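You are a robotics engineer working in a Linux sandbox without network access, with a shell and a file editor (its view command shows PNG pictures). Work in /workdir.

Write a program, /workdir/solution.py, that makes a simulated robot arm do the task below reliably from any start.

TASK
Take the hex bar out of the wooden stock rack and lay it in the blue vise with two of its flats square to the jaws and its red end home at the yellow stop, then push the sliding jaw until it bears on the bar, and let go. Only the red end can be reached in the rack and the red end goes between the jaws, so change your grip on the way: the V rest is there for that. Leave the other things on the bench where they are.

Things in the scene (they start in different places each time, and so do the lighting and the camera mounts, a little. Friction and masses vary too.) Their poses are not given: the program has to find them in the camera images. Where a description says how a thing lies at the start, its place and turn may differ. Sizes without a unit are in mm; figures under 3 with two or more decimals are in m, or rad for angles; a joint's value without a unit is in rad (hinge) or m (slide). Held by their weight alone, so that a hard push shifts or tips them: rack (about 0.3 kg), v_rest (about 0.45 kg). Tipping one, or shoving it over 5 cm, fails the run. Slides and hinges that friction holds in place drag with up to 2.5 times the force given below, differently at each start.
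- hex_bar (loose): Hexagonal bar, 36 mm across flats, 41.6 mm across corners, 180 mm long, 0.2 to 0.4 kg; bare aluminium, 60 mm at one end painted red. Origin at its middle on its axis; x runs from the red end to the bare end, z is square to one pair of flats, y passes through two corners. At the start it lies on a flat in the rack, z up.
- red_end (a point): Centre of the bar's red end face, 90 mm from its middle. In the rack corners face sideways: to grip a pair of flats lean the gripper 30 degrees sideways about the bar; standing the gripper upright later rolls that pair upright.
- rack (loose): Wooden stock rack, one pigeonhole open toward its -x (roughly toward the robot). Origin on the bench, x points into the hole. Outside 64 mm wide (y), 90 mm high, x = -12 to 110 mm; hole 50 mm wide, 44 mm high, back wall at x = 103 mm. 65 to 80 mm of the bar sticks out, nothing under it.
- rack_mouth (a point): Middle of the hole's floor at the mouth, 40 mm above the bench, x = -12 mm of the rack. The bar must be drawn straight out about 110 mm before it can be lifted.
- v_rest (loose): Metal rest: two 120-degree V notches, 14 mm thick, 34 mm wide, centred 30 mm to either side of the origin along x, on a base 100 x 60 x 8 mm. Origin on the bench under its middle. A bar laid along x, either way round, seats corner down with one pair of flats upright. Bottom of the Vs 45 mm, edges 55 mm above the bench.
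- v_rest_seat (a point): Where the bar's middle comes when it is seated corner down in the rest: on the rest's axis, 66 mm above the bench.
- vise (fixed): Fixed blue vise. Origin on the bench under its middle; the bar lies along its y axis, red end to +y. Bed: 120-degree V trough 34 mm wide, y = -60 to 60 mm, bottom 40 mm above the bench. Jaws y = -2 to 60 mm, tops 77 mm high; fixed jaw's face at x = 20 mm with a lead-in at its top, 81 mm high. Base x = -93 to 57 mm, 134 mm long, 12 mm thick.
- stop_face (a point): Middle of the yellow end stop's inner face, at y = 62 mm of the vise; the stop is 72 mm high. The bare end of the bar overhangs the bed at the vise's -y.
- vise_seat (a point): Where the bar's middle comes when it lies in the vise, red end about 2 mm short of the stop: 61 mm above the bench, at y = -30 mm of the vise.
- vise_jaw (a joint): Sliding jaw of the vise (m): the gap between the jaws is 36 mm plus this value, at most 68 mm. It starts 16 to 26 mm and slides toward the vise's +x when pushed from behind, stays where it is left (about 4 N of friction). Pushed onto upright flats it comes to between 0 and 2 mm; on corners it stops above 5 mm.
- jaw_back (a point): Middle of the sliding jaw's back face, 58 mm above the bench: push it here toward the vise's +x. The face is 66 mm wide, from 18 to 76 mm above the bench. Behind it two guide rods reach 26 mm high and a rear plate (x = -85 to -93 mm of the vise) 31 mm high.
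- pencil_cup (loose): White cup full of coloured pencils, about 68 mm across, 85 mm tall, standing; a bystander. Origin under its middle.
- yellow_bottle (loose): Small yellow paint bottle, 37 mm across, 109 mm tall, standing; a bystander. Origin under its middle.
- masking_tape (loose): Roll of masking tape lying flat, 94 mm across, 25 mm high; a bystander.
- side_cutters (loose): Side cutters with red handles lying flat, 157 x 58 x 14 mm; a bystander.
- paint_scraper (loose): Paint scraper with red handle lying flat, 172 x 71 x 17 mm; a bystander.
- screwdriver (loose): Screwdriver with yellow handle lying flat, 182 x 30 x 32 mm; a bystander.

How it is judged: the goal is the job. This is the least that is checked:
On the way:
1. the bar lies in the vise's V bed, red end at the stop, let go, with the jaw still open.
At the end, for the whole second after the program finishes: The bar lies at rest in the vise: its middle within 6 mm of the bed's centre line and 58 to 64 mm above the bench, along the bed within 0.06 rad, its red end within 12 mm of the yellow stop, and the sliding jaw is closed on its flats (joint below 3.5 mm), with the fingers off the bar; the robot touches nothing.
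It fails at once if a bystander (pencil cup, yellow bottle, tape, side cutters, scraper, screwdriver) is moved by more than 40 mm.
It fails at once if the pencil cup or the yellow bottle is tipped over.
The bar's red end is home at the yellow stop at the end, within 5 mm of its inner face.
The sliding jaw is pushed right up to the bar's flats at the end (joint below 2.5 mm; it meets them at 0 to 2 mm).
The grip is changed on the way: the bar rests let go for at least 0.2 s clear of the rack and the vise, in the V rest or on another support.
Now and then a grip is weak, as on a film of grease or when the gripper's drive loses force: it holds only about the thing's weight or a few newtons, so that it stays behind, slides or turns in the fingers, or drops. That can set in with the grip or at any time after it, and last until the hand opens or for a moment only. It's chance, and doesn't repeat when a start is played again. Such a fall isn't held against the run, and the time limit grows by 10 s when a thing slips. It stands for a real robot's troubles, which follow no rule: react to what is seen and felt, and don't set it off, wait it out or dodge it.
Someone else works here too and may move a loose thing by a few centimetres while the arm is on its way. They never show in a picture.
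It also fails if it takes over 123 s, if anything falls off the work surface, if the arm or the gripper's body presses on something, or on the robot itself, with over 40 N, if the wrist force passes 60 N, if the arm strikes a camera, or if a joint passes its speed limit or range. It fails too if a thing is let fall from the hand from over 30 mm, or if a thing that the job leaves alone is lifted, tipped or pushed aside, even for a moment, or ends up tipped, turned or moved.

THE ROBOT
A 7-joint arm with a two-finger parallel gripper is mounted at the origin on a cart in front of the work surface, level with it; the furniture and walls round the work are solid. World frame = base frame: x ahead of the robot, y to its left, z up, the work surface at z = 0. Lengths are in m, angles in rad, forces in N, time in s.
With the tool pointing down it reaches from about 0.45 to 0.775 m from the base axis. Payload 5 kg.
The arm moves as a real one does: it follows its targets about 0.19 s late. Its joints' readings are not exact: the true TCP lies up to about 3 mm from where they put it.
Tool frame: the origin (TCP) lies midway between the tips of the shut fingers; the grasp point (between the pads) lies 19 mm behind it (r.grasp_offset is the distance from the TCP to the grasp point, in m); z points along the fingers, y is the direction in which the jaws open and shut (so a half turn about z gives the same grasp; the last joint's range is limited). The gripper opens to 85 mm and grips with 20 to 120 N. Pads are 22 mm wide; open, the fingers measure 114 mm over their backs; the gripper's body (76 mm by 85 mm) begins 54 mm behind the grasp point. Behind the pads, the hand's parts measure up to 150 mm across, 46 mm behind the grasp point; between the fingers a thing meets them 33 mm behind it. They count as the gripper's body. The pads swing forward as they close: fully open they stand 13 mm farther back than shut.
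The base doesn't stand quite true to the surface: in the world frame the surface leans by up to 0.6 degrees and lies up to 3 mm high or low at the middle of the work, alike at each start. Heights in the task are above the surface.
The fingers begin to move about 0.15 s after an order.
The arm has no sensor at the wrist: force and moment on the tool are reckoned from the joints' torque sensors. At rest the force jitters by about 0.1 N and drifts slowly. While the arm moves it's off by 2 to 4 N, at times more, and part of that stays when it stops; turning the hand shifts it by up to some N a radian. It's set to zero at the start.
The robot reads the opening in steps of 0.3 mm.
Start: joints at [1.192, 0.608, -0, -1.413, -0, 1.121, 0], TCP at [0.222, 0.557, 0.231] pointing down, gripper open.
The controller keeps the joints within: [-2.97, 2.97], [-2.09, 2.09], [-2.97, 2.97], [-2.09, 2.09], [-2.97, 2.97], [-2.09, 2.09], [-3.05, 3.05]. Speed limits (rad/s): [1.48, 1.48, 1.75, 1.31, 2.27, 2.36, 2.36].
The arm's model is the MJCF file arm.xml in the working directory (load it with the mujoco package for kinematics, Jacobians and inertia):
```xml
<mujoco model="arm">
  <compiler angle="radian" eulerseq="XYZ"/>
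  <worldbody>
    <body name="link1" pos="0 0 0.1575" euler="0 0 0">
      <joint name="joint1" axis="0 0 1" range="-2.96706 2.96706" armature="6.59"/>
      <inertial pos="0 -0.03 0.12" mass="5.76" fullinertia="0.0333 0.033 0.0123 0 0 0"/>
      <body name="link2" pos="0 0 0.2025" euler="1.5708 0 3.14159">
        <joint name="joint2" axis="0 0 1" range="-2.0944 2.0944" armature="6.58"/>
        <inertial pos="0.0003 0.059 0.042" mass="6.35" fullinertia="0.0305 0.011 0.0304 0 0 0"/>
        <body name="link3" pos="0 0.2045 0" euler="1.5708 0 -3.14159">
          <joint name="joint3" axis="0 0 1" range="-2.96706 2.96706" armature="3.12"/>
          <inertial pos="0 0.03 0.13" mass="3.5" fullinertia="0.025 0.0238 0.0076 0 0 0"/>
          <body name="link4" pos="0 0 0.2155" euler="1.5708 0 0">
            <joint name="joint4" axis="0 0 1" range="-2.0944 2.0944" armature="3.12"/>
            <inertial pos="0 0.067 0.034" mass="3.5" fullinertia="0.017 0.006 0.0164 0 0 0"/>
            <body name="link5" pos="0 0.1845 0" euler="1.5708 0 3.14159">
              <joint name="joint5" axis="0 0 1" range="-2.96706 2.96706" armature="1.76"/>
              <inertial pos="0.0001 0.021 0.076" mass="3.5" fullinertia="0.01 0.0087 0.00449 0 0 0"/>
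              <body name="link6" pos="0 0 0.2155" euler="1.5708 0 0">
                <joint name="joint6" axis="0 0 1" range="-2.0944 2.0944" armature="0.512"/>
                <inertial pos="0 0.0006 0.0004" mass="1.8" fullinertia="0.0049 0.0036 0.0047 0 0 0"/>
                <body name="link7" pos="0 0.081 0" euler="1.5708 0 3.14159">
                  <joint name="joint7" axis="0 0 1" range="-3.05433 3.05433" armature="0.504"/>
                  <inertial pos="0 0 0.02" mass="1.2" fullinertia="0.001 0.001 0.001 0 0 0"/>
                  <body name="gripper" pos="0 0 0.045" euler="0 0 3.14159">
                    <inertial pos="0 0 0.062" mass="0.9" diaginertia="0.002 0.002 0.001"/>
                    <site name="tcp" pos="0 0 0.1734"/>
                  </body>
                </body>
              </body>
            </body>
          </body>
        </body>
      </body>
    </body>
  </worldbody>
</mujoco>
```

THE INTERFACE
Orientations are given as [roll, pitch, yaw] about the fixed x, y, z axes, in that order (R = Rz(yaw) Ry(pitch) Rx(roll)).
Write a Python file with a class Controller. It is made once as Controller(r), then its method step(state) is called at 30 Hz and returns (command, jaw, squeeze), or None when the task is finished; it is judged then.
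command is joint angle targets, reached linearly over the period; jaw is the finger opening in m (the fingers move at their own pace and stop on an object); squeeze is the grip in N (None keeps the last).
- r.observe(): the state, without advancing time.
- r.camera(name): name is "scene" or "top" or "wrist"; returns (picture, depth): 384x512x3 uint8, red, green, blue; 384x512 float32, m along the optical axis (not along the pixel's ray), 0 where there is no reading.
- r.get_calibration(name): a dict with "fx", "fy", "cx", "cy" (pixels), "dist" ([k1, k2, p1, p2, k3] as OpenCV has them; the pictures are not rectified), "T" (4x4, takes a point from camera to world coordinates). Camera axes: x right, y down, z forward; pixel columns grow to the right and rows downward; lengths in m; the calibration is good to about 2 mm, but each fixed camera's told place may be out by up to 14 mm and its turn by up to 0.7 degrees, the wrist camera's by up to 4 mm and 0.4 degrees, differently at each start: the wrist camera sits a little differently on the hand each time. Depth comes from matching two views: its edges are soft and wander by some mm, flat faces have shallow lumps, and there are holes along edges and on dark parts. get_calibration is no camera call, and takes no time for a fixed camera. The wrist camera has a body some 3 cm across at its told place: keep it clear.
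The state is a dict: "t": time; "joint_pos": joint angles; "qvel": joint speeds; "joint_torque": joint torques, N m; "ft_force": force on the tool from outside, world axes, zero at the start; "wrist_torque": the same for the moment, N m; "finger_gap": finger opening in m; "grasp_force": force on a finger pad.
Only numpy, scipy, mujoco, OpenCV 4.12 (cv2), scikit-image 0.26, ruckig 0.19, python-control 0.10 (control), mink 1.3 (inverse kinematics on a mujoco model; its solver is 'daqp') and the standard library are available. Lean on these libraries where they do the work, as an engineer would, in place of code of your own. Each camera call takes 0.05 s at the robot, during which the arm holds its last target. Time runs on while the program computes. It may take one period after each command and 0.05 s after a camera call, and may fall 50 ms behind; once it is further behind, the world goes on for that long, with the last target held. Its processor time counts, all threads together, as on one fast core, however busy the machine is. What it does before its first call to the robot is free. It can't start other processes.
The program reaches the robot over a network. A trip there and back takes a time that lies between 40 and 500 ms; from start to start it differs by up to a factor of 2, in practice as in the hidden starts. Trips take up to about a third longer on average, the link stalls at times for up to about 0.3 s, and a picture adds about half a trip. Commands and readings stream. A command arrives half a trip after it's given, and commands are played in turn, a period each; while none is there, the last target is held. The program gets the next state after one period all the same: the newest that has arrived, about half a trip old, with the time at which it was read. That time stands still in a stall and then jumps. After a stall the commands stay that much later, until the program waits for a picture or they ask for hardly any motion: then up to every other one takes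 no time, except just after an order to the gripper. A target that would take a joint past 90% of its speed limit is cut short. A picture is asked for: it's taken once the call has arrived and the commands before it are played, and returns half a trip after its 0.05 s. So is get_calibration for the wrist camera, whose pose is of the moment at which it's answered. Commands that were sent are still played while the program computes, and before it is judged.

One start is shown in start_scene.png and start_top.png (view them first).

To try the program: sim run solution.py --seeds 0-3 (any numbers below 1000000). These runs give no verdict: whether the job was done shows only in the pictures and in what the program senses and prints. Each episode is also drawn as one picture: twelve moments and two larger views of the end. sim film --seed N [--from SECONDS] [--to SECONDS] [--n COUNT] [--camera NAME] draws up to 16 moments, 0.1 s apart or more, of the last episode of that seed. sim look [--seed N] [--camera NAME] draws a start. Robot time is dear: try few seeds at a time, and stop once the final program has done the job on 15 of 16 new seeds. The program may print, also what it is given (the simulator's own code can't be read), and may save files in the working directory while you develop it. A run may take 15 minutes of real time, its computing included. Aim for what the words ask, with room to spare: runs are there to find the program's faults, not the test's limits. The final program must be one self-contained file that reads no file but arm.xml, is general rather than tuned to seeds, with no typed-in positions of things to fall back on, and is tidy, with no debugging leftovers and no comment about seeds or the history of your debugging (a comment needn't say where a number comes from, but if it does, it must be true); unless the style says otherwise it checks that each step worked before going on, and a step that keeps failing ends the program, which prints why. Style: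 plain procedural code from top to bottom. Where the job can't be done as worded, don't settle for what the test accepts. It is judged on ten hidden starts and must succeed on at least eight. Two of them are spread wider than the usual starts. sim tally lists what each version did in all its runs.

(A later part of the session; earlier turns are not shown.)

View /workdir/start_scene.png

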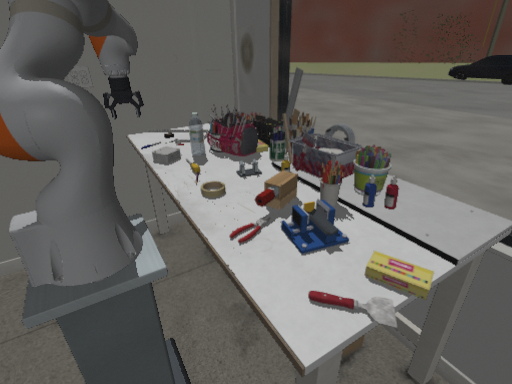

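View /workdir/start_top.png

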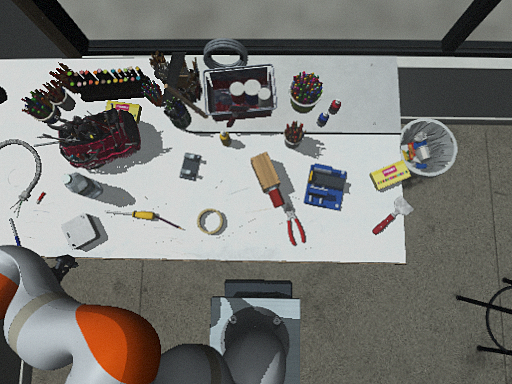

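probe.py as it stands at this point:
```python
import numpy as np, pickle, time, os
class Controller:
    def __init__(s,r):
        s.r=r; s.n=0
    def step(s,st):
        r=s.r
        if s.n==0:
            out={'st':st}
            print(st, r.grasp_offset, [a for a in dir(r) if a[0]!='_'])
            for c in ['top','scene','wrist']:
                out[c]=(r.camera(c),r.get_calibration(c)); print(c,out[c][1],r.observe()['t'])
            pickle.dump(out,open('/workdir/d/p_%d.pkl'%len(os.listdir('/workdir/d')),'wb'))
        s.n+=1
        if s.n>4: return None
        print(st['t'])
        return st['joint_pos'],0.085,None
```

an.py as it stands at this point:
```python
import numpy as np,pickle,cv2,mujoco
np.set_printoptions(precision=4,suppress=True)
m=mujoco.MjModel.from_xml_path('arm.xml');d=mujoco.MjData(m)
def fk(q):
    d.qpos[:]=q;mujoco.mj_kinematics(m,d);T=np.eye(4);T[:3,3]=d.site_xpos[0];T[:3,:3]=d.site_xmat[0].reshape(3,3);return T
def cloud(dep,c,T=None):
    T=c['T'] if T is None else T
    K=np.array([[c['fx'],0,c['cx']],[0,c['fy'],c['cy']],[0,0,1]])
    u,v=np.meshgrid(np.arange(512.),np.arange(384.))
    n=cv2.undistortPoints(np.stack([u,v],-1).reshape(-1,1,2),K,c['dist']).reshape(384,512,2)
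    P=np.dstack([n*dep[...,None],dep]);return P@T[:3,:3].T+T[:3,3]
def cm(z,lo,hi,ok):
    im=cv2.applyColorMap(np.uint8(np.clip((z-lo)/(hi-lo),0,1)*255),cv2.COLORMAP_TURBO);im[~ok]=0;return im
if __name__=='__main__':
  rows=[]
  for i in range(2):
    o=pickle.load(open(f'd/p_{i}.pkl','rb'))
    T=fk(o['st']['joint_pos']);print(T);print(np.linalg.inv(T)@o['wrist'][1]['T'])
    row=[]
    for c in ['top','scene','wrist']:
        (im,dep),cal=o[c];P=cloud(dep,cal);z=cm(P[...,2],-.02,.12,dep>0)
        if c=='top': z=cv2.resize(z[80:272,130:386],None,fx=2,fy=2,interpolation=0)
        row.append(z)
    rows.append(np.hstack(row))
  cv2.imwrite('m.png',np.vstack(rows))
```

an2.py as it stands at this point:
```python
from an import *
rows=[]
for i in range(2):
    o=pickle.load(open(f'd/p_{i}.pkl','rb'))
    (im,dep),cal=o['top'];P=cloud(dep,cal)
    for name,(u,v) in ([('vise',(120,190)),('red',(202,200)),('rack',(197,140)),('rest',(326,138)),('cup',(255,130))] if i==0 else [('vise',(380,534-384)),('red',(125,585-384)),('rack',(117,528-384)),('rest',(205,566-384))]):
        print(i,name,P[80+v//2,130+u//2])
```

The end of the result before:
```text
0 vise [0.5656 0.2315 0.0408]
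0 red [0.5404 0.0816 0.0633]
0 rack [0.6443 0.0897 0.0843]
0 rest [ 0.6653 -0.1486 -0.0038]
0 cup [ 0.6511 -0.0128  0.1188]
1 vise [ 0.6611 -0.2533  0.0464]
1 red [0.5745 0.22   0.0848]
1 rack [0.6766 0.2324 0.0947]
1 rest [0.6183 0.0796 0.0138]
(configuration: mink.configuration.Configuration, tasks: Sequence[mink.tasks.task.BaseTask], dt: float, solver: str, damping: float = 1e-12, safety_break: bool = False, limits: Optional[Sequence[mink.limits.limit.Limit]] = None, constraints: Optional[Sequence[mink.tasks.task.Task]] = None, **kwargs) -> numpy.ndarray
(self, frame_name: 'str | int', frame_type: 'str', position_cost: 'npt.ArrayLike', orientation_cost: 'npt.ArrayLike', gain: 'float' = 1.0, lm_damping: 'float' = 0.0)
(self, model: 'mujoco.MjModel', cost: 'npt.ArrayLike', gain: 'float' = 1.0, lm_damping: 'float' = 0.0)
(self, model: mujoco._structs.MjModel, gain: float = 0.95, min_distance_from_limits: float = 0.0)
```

```bash
cd /workdir; cat > probe.py <<'E'
import numpy as np, pickle, time, os, mujoco, mink
from scipy.spatial.transform import Rotation as Rot, Slerp
m=mujoco.MjModel.from_xml_path('arm.xml'); cfg=mink.Configuration(m)
task=mink.FrameTask('tcp','site',1.,.5,lm_damping=1e-3); post=mink.PostureTask(m,[0,0,1e-2,0,0,0,0]); post.set_target(np.zeros(7))
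def fk(q):
    cfg.update(q); return cfg.get_transform_frame_to_world('tcp','site').as_matrix()
def ik(T,q):
    cfg.update(q); task.set_target(mink.SE3.from_matrix(T))
    for i in range(40):
        v=mink.solve_ik(cfg,[task,post],1.,'daqp',1e-8); cfg.integrate_inplace(v*min(1,.3/max(abs(v).max(),1e-9)),1.)
        if abs(v).max()<1e-5: break
    return cfg.q
def pose(x,y,z,yaw):
    T=np.eye(4);T[:3,:3]=Rot.from_euler('xyz',[np.pi,0,np.radians(yaw)]).as_matrix();T[:3,3]=x,y,z;return T
class Controller:
    def __init__(s,r):
        s.r=r; s.g=s.run(); s.log=[]; s.pics=[]
    def step(s,st):
        s.st=st; c=next(s.g,None); s.log.append((st,c))
        if c is None: pickle.dump((s.pics,s.log),open('/workdir/d/q_%d.pkl'%len(os.listdir('/workdir/d')),'wb'))
        return c
    def go(s,T,jaw=.085,dur=None):
        q1=ik(T,s.q); n=int(30*(dur or max(.8,abs(q1-s.q).max()*1.6)))
        for k in range(1,n+1):
            a=k/n;a=a**3*(10-15*a+6*a*a); yield s.q+(q1-s.q)*a,jaw,None
        s.q=q1
        for k in range(22): yield s.q,jaw,None
    def pic(s,n):
        a=s.r.camera('wrist'); s.pics.append((n,a,s.r.get_calibration('wrist'),s.st,s.r.observe()))
    def run(s):
        s.q=s.st['joint_pos']
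        s.pic('start')
        yield from s.go(pose(.54,0,.33,0)); s.pic('survey')
        vx,vy=.5656,.2315
        yield from s.go(pose(vx,vy,.2,-90)); 
        yield from s.go(pose(vx,vy,.13,-90)); s.pic('v-90')
        yield from s.go(pose(vx-.03,vy,.13,0)); s.pic('v0')
        yield from s.go(pose(vx,vy,.13,90)); s.pic('v90')
        yield from s.go(pose(.55,.08,.2,0))
        yield from s.go(pose(.55,.08,.15,0)); s.pic('rack')
        yield from s.go(pose(.62,-.15,.22,0))
        yield from s.go(pose(.64,-.15,.13,0)); s.pic('rest')
        yield from s.go(pose(.52,-.2,.13,0),0); s.pic('shut')
        yield from s.go(pose(.52,-.2,.13,0),.036); s.pic('36')
        yield from s.go(pose(.52,-.2,.13,0),.06); s.pic('60')
        yield from s.go(pose(.52,-.2,.012,0),0,1.5); s.pic('low')
        for k in range(40):
            yield from s.go(pose(.52,-.2,.011-.001*k,0),0,.1)
            print(k,fk(s.st['joint_pos'])[:3,3].round(4),s.st['ft_force'].round(1))
            if s.st['ft_force'][2]>14: break
        yield from s.go(pose(.52,-.2,.1,0),0)
E
sim run probe.py --seeds 1; ls d
```

```text
seed 1: ran (51.23 s)
  peaks (forces smoothed over 0.04 s; joint_speed as a share of its limit): {'wrist_N': 43.2, 'joint_speed': 0.77}
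  printed:
    0 [ 0.52  -0.2    0.011] [-5.4  0.3  1.3]
    1 [ 0.52 -0.2   0.01] [-5.1 -0.2  1.7]
    2 [ 0.52  -0.2    0.009] [-5.   0.6  1.5]
    3 [ 0.52  -0.2    0.008] [-4.3  0.9  1.9]
    4 [ 0.52  -0.2    0.007] [-4.9  1.   1.9]
    5 [ 0.52  -0.2    0.006] [-5.4  1.2  1.8]
    6 [ 0.52  -0.2    0.005] [-5.3  0.9  2.1]
    7 [ 0.52  -0.2    0.004] [-5.   1.2  1.9]
    8 [ 0.52  -0.2    0.003] [-5.9  0.2  1.1]
    9 [ 0.52  -0.2    0.002] [-4.9 -0.3  0.6]
    10 [ 0.52  -0.2    0.001] [-4.9 -0.4  0. ]
    11 [ 0.52 -0.2   0.  ] [-4.   0.1  0.7]
    12 [ 0.52  -0.2   -0.001] [-5.1 -0.2  1. ]
    13 [ 0.52   -0.2    -0.0019] [-6.1  0.4  5.4]
    14 [ 0.5201 -0.2    -0.0021] [-15.2   4.2  42.9]
seed 1 drawn, picture: /workdir/pics/film_3_1.png
1 run
p_0.pkl
p_1.pkl
q_2.pkl
```

```bash
cd /workdir; cat > an3.py <<'E'
from an import *
pics,log=pickle.load(open('d/q_2.pkl','rb'))
rows=[]
for n,(im,dep),cal,st,st2 in pics:
    P=cloud(dep,cal)
    print(n,st['t'],st2['t'],st['finger_gap'],st['ft_force'],(np.linalg.inv(fk(st2['joint_pos']))@cal['T'])[:3,3])
    rows.append(np.hstack([im[...,::-1],cm(P[...,2],-.01,.1,dep>0)]))
cv2.imwrite('m.png',np.vstack([np.hstack(rows[k:k+2]) for k in (1,3,5)]))
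cv2.imwrite('m2.png',np.vstack([np.hstack(rows[k:k+2]) for k in (7,9)]))
try:
  import matplotlib; print('mpl')
except Exception as e: print(e)
E
python an3.py
```

View /workdir/m.png

View /workdir/m2.png

```text
start 0.0 0.5167 0.08556 [0. 0. 0.] [ 0.0846 -0.0105 -0.1425]
survey 3.15 3.8 0.08487 [-5.2188  2.0694  0.0489] [ 0.0846 -0.0105 -0.1425]
v-90 9.2 9.85 0.08487 [-6.4312  6.4296  1.3746] [ 0.0846 -0.0105 -0.1425]
v0 13.05 13.6833 0.08487 [-4.2315  1.0065  0.9982] [ 0.0846 -0.0105 -0.1425]
v90 16.9583 17.5833 0.08487 [-0.4093  2.0087  0.4448] [ 0.0846 -0.0105 -0.1425]
rack 21.9417 22.575 0.08487 [-4.906   0.3907  1.4412] [ 0.0846 -0.0105 -0.1425]
rest 25.6583 26.2833 0.08487 [-4.8893  0.3803  0.8396] [ 0.0846 -0.0105 -0.1425]
shut 27.8167 28.4417 0.0 [-3.5629  0.86    0.8086] [ 0.0846 -0.0104 -0.1426]
36 29.975 30.6083 0.035879999999999995 [-3.326   1.0555  0.4616] [ 0.0846 -0.0105 -0.1426]
60 32.1417 32.7833 0.06003 [-3.3552  1.169   0.4164] [ 0.0846 -0.0105 -0.1425]
low 35.0167 35.6417 0.0 [-4.4677  0.0182  1.2952] [ 0.0846 -0.0105 -0.1426]
mpl
```

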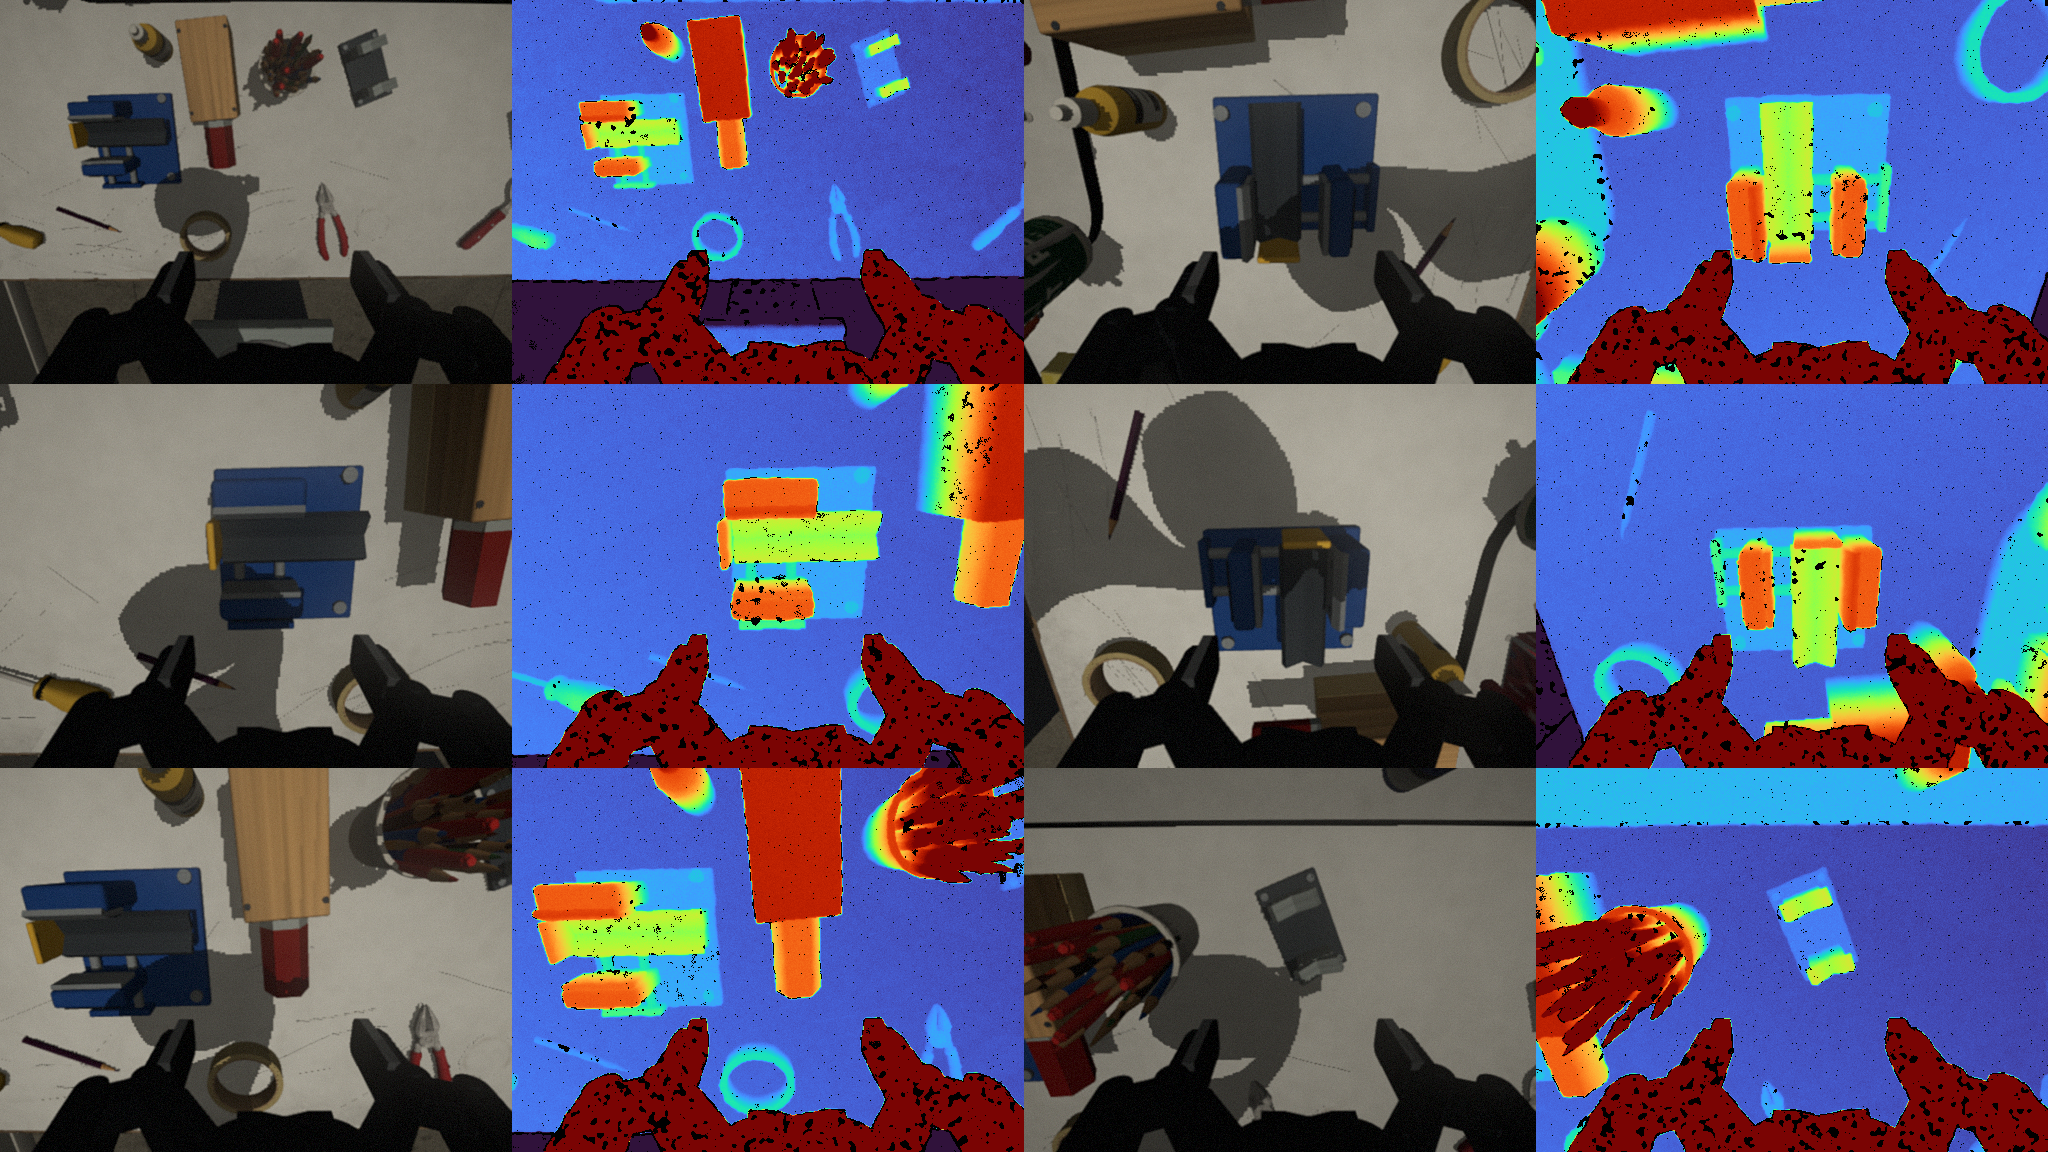

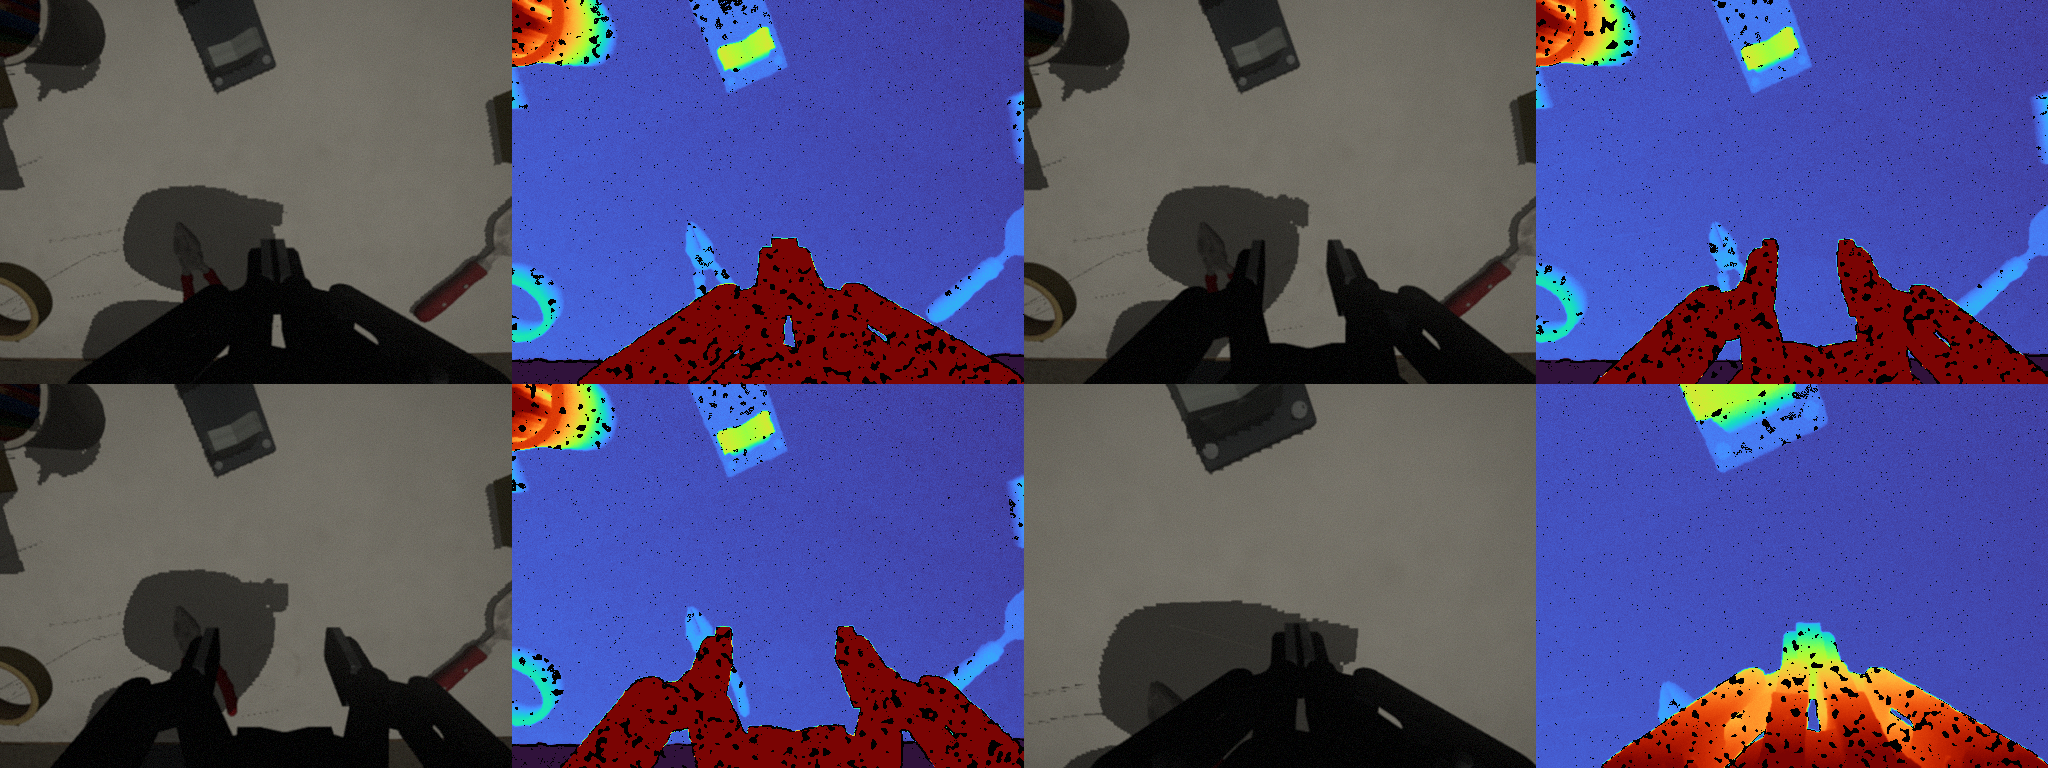

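```bash
cd /workdir; cat > an4.py <<'E'
from an import *
import matplotlib; matplotlib.use('Agg'); import matplotlib.pyplot as plt
pics,log=pickle.load(open('d/q_2.pkl','rb'))
D={p[0]:p for p in pics}
fig,ax=plt.subplots(3,3,figsize=(21,17))
for i,n in enumerate(['survey','36','shut']):
    _,(im,dep),cal,st,st2=D[n]
    P=cloud(dep,cal,np.linalg.inv(fk(st2['joint_pos']))@cal['T'])[dep>0]*1000
    P=P[P[:,2]<10]
    ax[i,0].scatter(P[:,1],P[:,2],c=P[:,0],s=2,cmap='turbo',vmin=0,vmax=40);ax[i,1].scatter(P[:,0],P[:,2],c=abs(P[:,1]),s=1,cmap='turbo');ax[i,2].scatter(P[:,1],P[:,0],c=P[:,2],s=1,cmap='turbo')
for a in ax.flat: a.set_aspect(1);a.grid()
plt.tight_layout();plt.savefig('m.png',dpi=90)
fig,ax=plt.subplots(3,3,figsize=(21,17))
for i,n in enumerate(['v-90','v0','v90']):
    _,(im,dep),cal,st,st2=D[n]
    P=(cloud(dep,cal)[dep>0]-[.5656,.2315,0])*1000
    P=P[(abs(P[:,1])<85)&(abs(P[:,0]+15)<100)&(P[:,2]<95)]
    ax[i,0].scatter(P[:,0],P[:,1],c=P[:,2],s=2,cmap='turbo');Q=P[abs(P[:,1]-30)<12];ax[i,1].scatter(Q[:,0],Q[:,2],s=1);Q=P[abs(P[:,0]-10)<8];ax[i,2].scatter(Q[:,1],Q[:,2],s=1)
for a in ax.flat: a.set_aspect(1);a.grid()
plt.tight_layout();plt.savefig('m2.png',dpi=90)
for n,(im,dep),cal,st,st2 in pics[1:]:
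    P=cloud(dep,cal)[dep>0];P=P[(abs(P[:,2])<.008)&(P[:,0]<.75)]
    for t in (.003,.0015,.001,.001):
        A=np.c_[np.ones(len(P)),P[:,:2]-[.52,-.2]];c=np.linalg.lstsq(A,P[:,2])[0];r=P[:,2]-A@c;P=P[abs(r)<t]
    print(n,c*1000,r.std())
E
python an4.py
```

View /workdir/m.png

View /workdir/m2.png

```text
survey [-0.195  -6.7515  7.6766] 0.0005345752293436657
v-90 [-1.5489 -2.3894  9.8091] 0.0005008272387642183
v0 [-1.2273 -6.6445  9.2927] 0.0005010947222993365
v90 [ 0.6969 -6.1069  5.0313] 0.0005056143110955092
rack [-0.8192 -6.8395  8.6035] 0.0005023236971729162
rest [-0.2383 -7.0111  7.7067] 0.0004971533498393025
shut [-0.6045 -7.4001  7.5603] 0.00050171174940427
36 [-0.5915 -7.5062  7.5398] 0.0005017656417301695
60 [-0.5926 -7.5864  7.5556] 0.0005026105014246583
low [-0.8811 -7.2081  8.0395] 0.0004817007810573587
```

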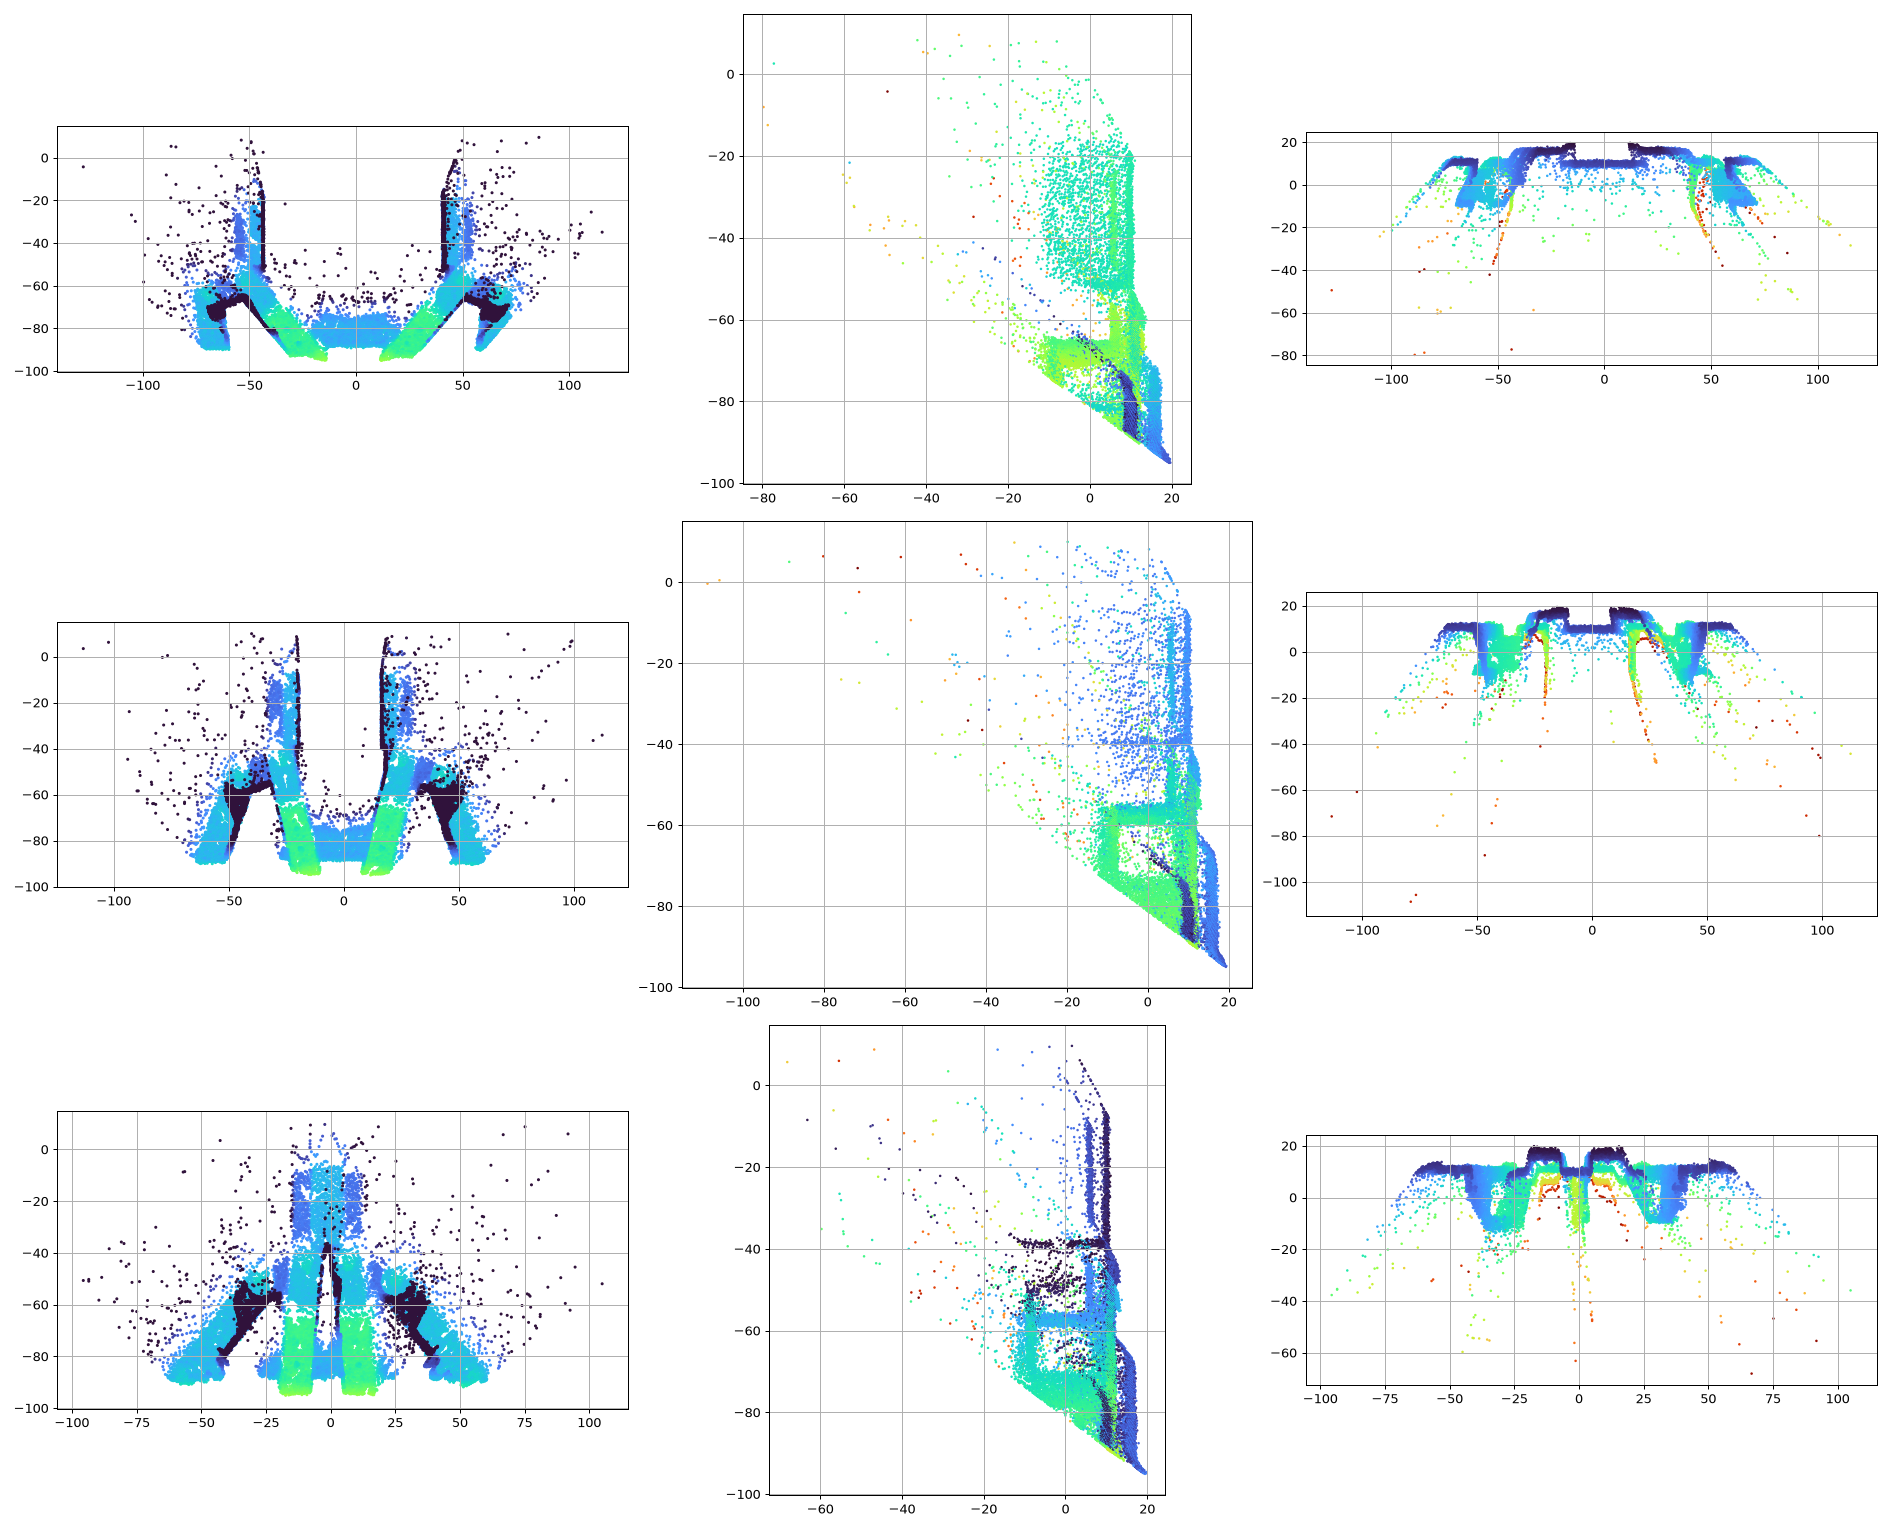

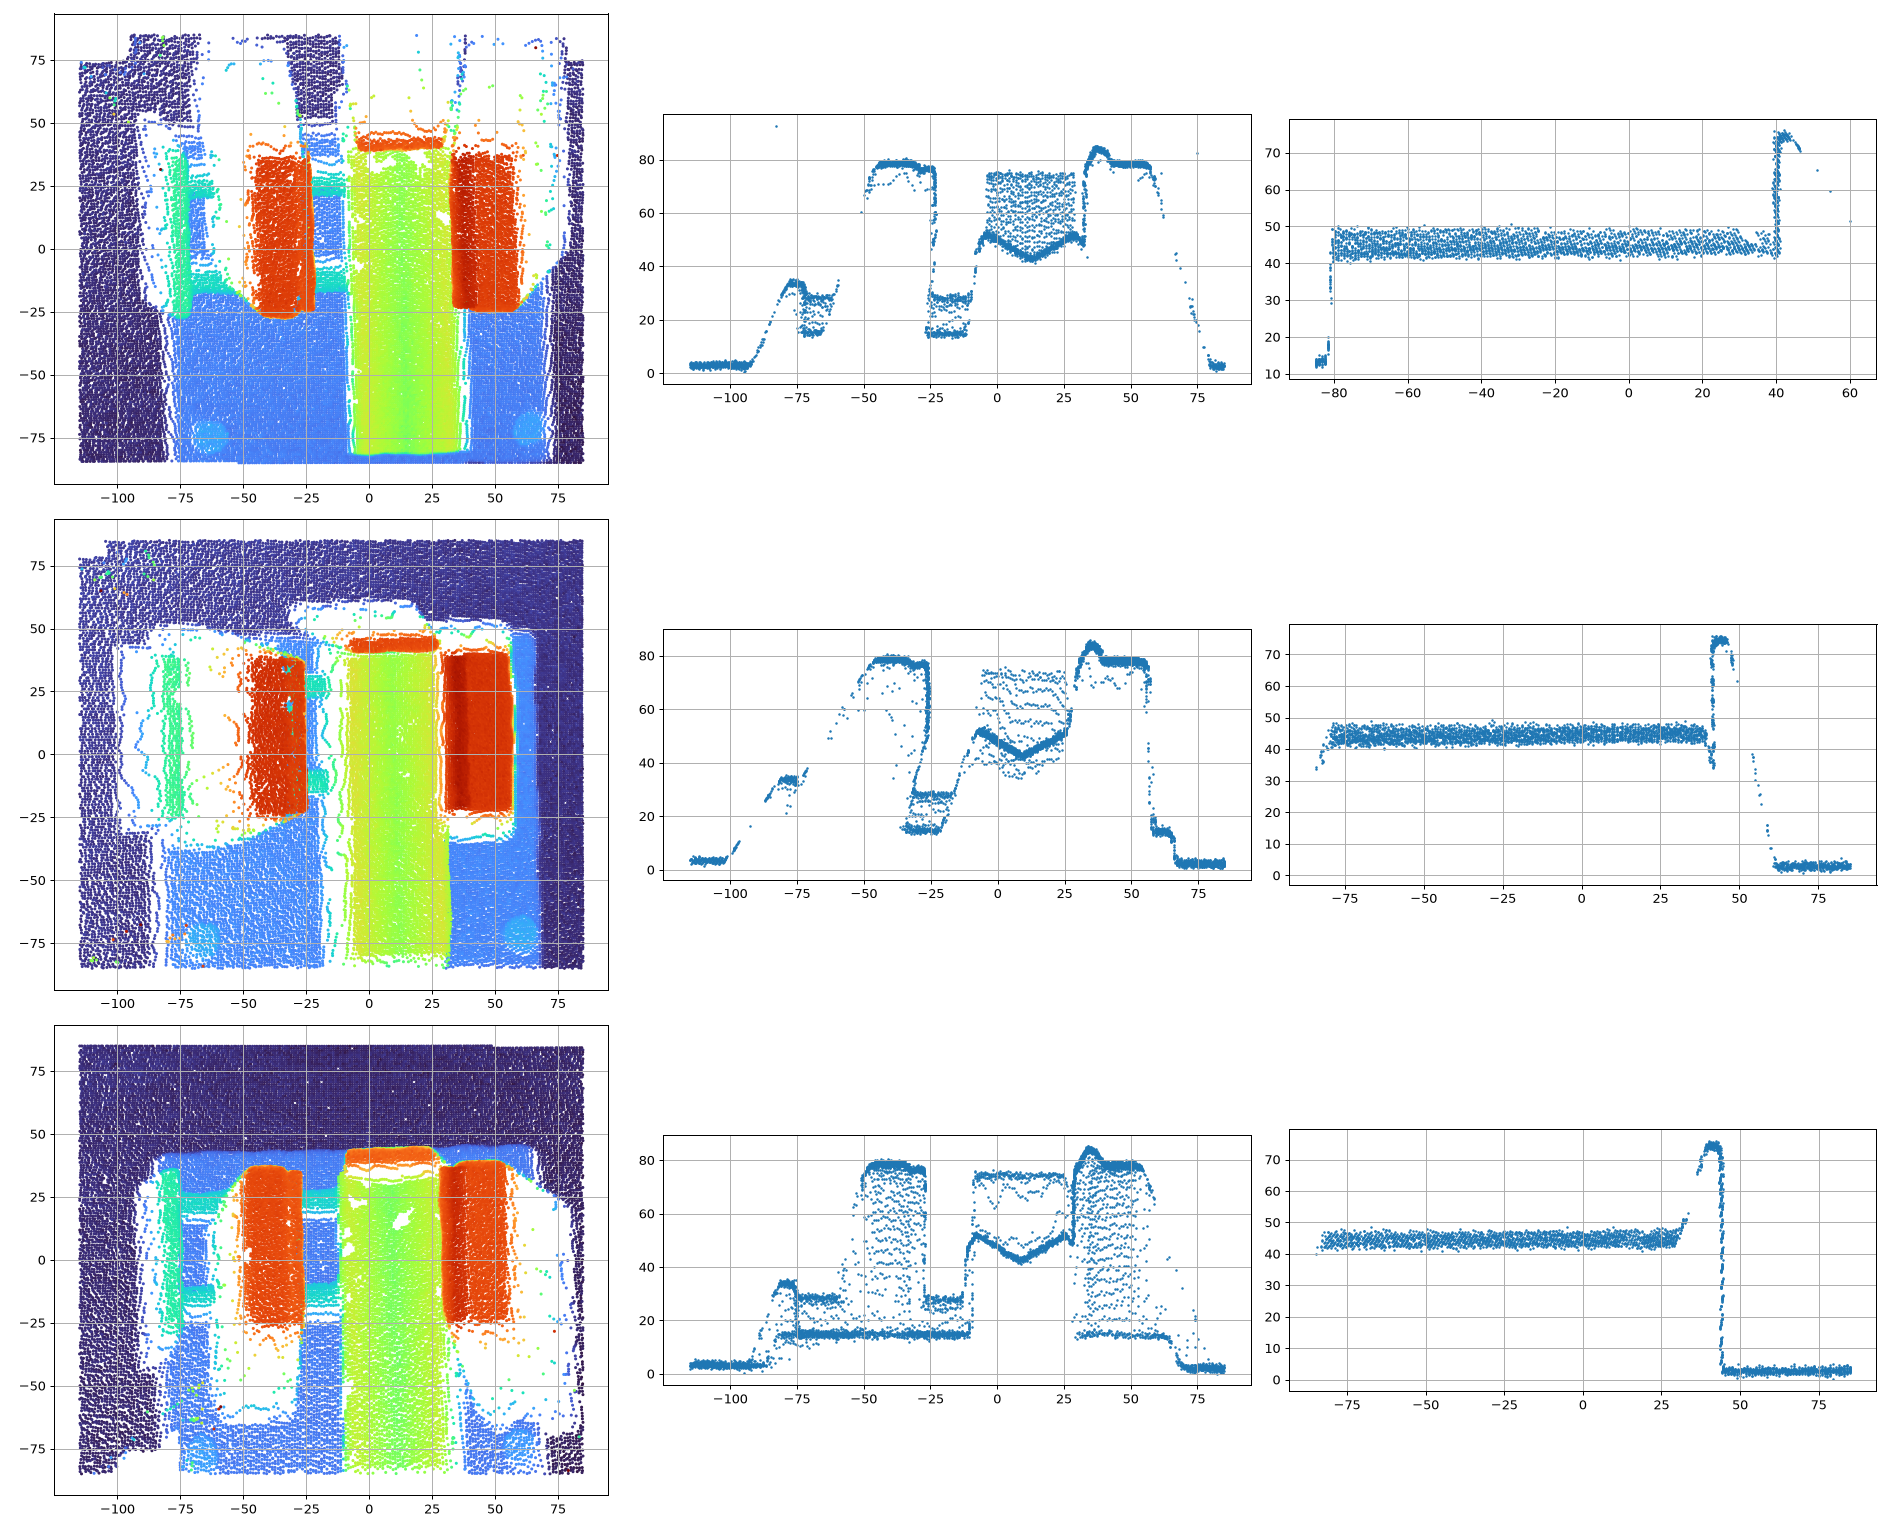

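```bash
cd /workdir; cat > an5.py <<'E'
from an import *
import matplotlib; matplotlib.use('Agg'); import matplotlib.pyplot as plt
pics,log=pickle.load(open('d/q_2.pkl','rb'));log=log[:-1]
t=np.array([s['t'] for s,c in log]);P=np.array([fk(s['joint_pos'])[:3,3] for s,c in log]);C=np.array([fk(c[0])[:3,3] for s,c in log])
fig,ax=plt.subplots(5,1,figsize=(20,16))
ax[0].plot(t,[s['ft_force'] for s,c in log]);ax[0].set_ylim(-15,15)
ax[1].plot(t,[s['wrist_torque'] for s,c in log]);ax[1].set_ylim(-1.5,1.5)
ax[2].plot(t,(P-C)*1000,'.-');ax[2].set_ylim(-1,1);ax[2].set_xlim(20,30)
ax[3].plot(t,[s['ft_force'] for s,c in log],'.-');ax[3].plot(t,C[:,2]*1e4,'k');ax[3].plot(t,P[:,2]*1e4,'r');ax[3].set_xlim(46,49.5);ax[3].set_ylim(-40,50)
ax[4].plot(t,[s['joint_torque'][4:] for s,c in log])
for a in ax:a.grid()
plt.tight_layout();plt.savefig('m.png',dpi=90)
# hand features
ps=[(p[0],p[1],np.linalg.inv(fk(p[4]['joint_pos']))@p[2]['T'],p[2]) for p in pics[:7]]
for i in range(2):
    o=pickle.load(open(f'd/p_{i}.pkl','rb'));ps.append((i,o['wrist'][0],np.linalg.inv(fk(o['st']['joint_pos']))@o['wrist'][1]['T'],o['wrist'][1]))
for n,(im,dep),T,cal in ps:
    P=cloud(dep,cal,T)*1000;x,y,z=P.transpose(2,0,1);ok=dep>0
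    band=ok&(z>-46)&(z<-24)
    ys=[np.median(y[band&(abs(x)<6)&(abs(y-s*42.5)<7)]) for s in(-1,1)];y0=np.mean(ys)
    x0=np.median(x[band&(x>3)&(abs(abs(y-y0)-46.5)<2)])
    R=cloud(np.ones_like(dep),cal,T)*1000-T[:3,3]*1000;c=T[:3,3]*1000
    Q=c+R*((x0-c[0])/R[...,:1])
    near=ok&(z<0)&(x>-30)&(abs(x-x0)<2.5)
    e=[np.median([Q[:,u,2][near[:,u]&sel[:,u]].max() for u in range(512) if (near[:,u]&sel[:,u]).sum()>5]) for sel in (abs(Q[...,1]-y0)<14,abs(abs(Q[...,1]-y0)-46)<2.5)]
    print(n,np.round([*ys,y0,x0,*e],2))
E
python an5.py 2>&1 | grep -v Warn
```

View /workdir/m.png

```text
start [-43.65  41.44  -1.11   9.6  -75.61 -46.32]
survey [-43.58  41.17  -1.2    9.69 -75.7  -45.47]
v-90 [-43.44  41.28  -1.08   9.64 -75.65 -46.06]
v0 [-43.48  41.07  -1.21   9.65 -75.66 -46.08]
v90 [-43.47  41.21  -1.13   9.7  -75.73 -46.14]
rack [-43.58  41.16  -1.21   9.68 -75.72 -45.48]
rest [-43.56  41.2   -1.18   9.71 -75.69 -45.46]
0 [-43.71  41.41  -1.15   9.64 -76.03 -46.38]
1 [-40.59  44.76   2.09   8.11 -74.66 -45.07]
```

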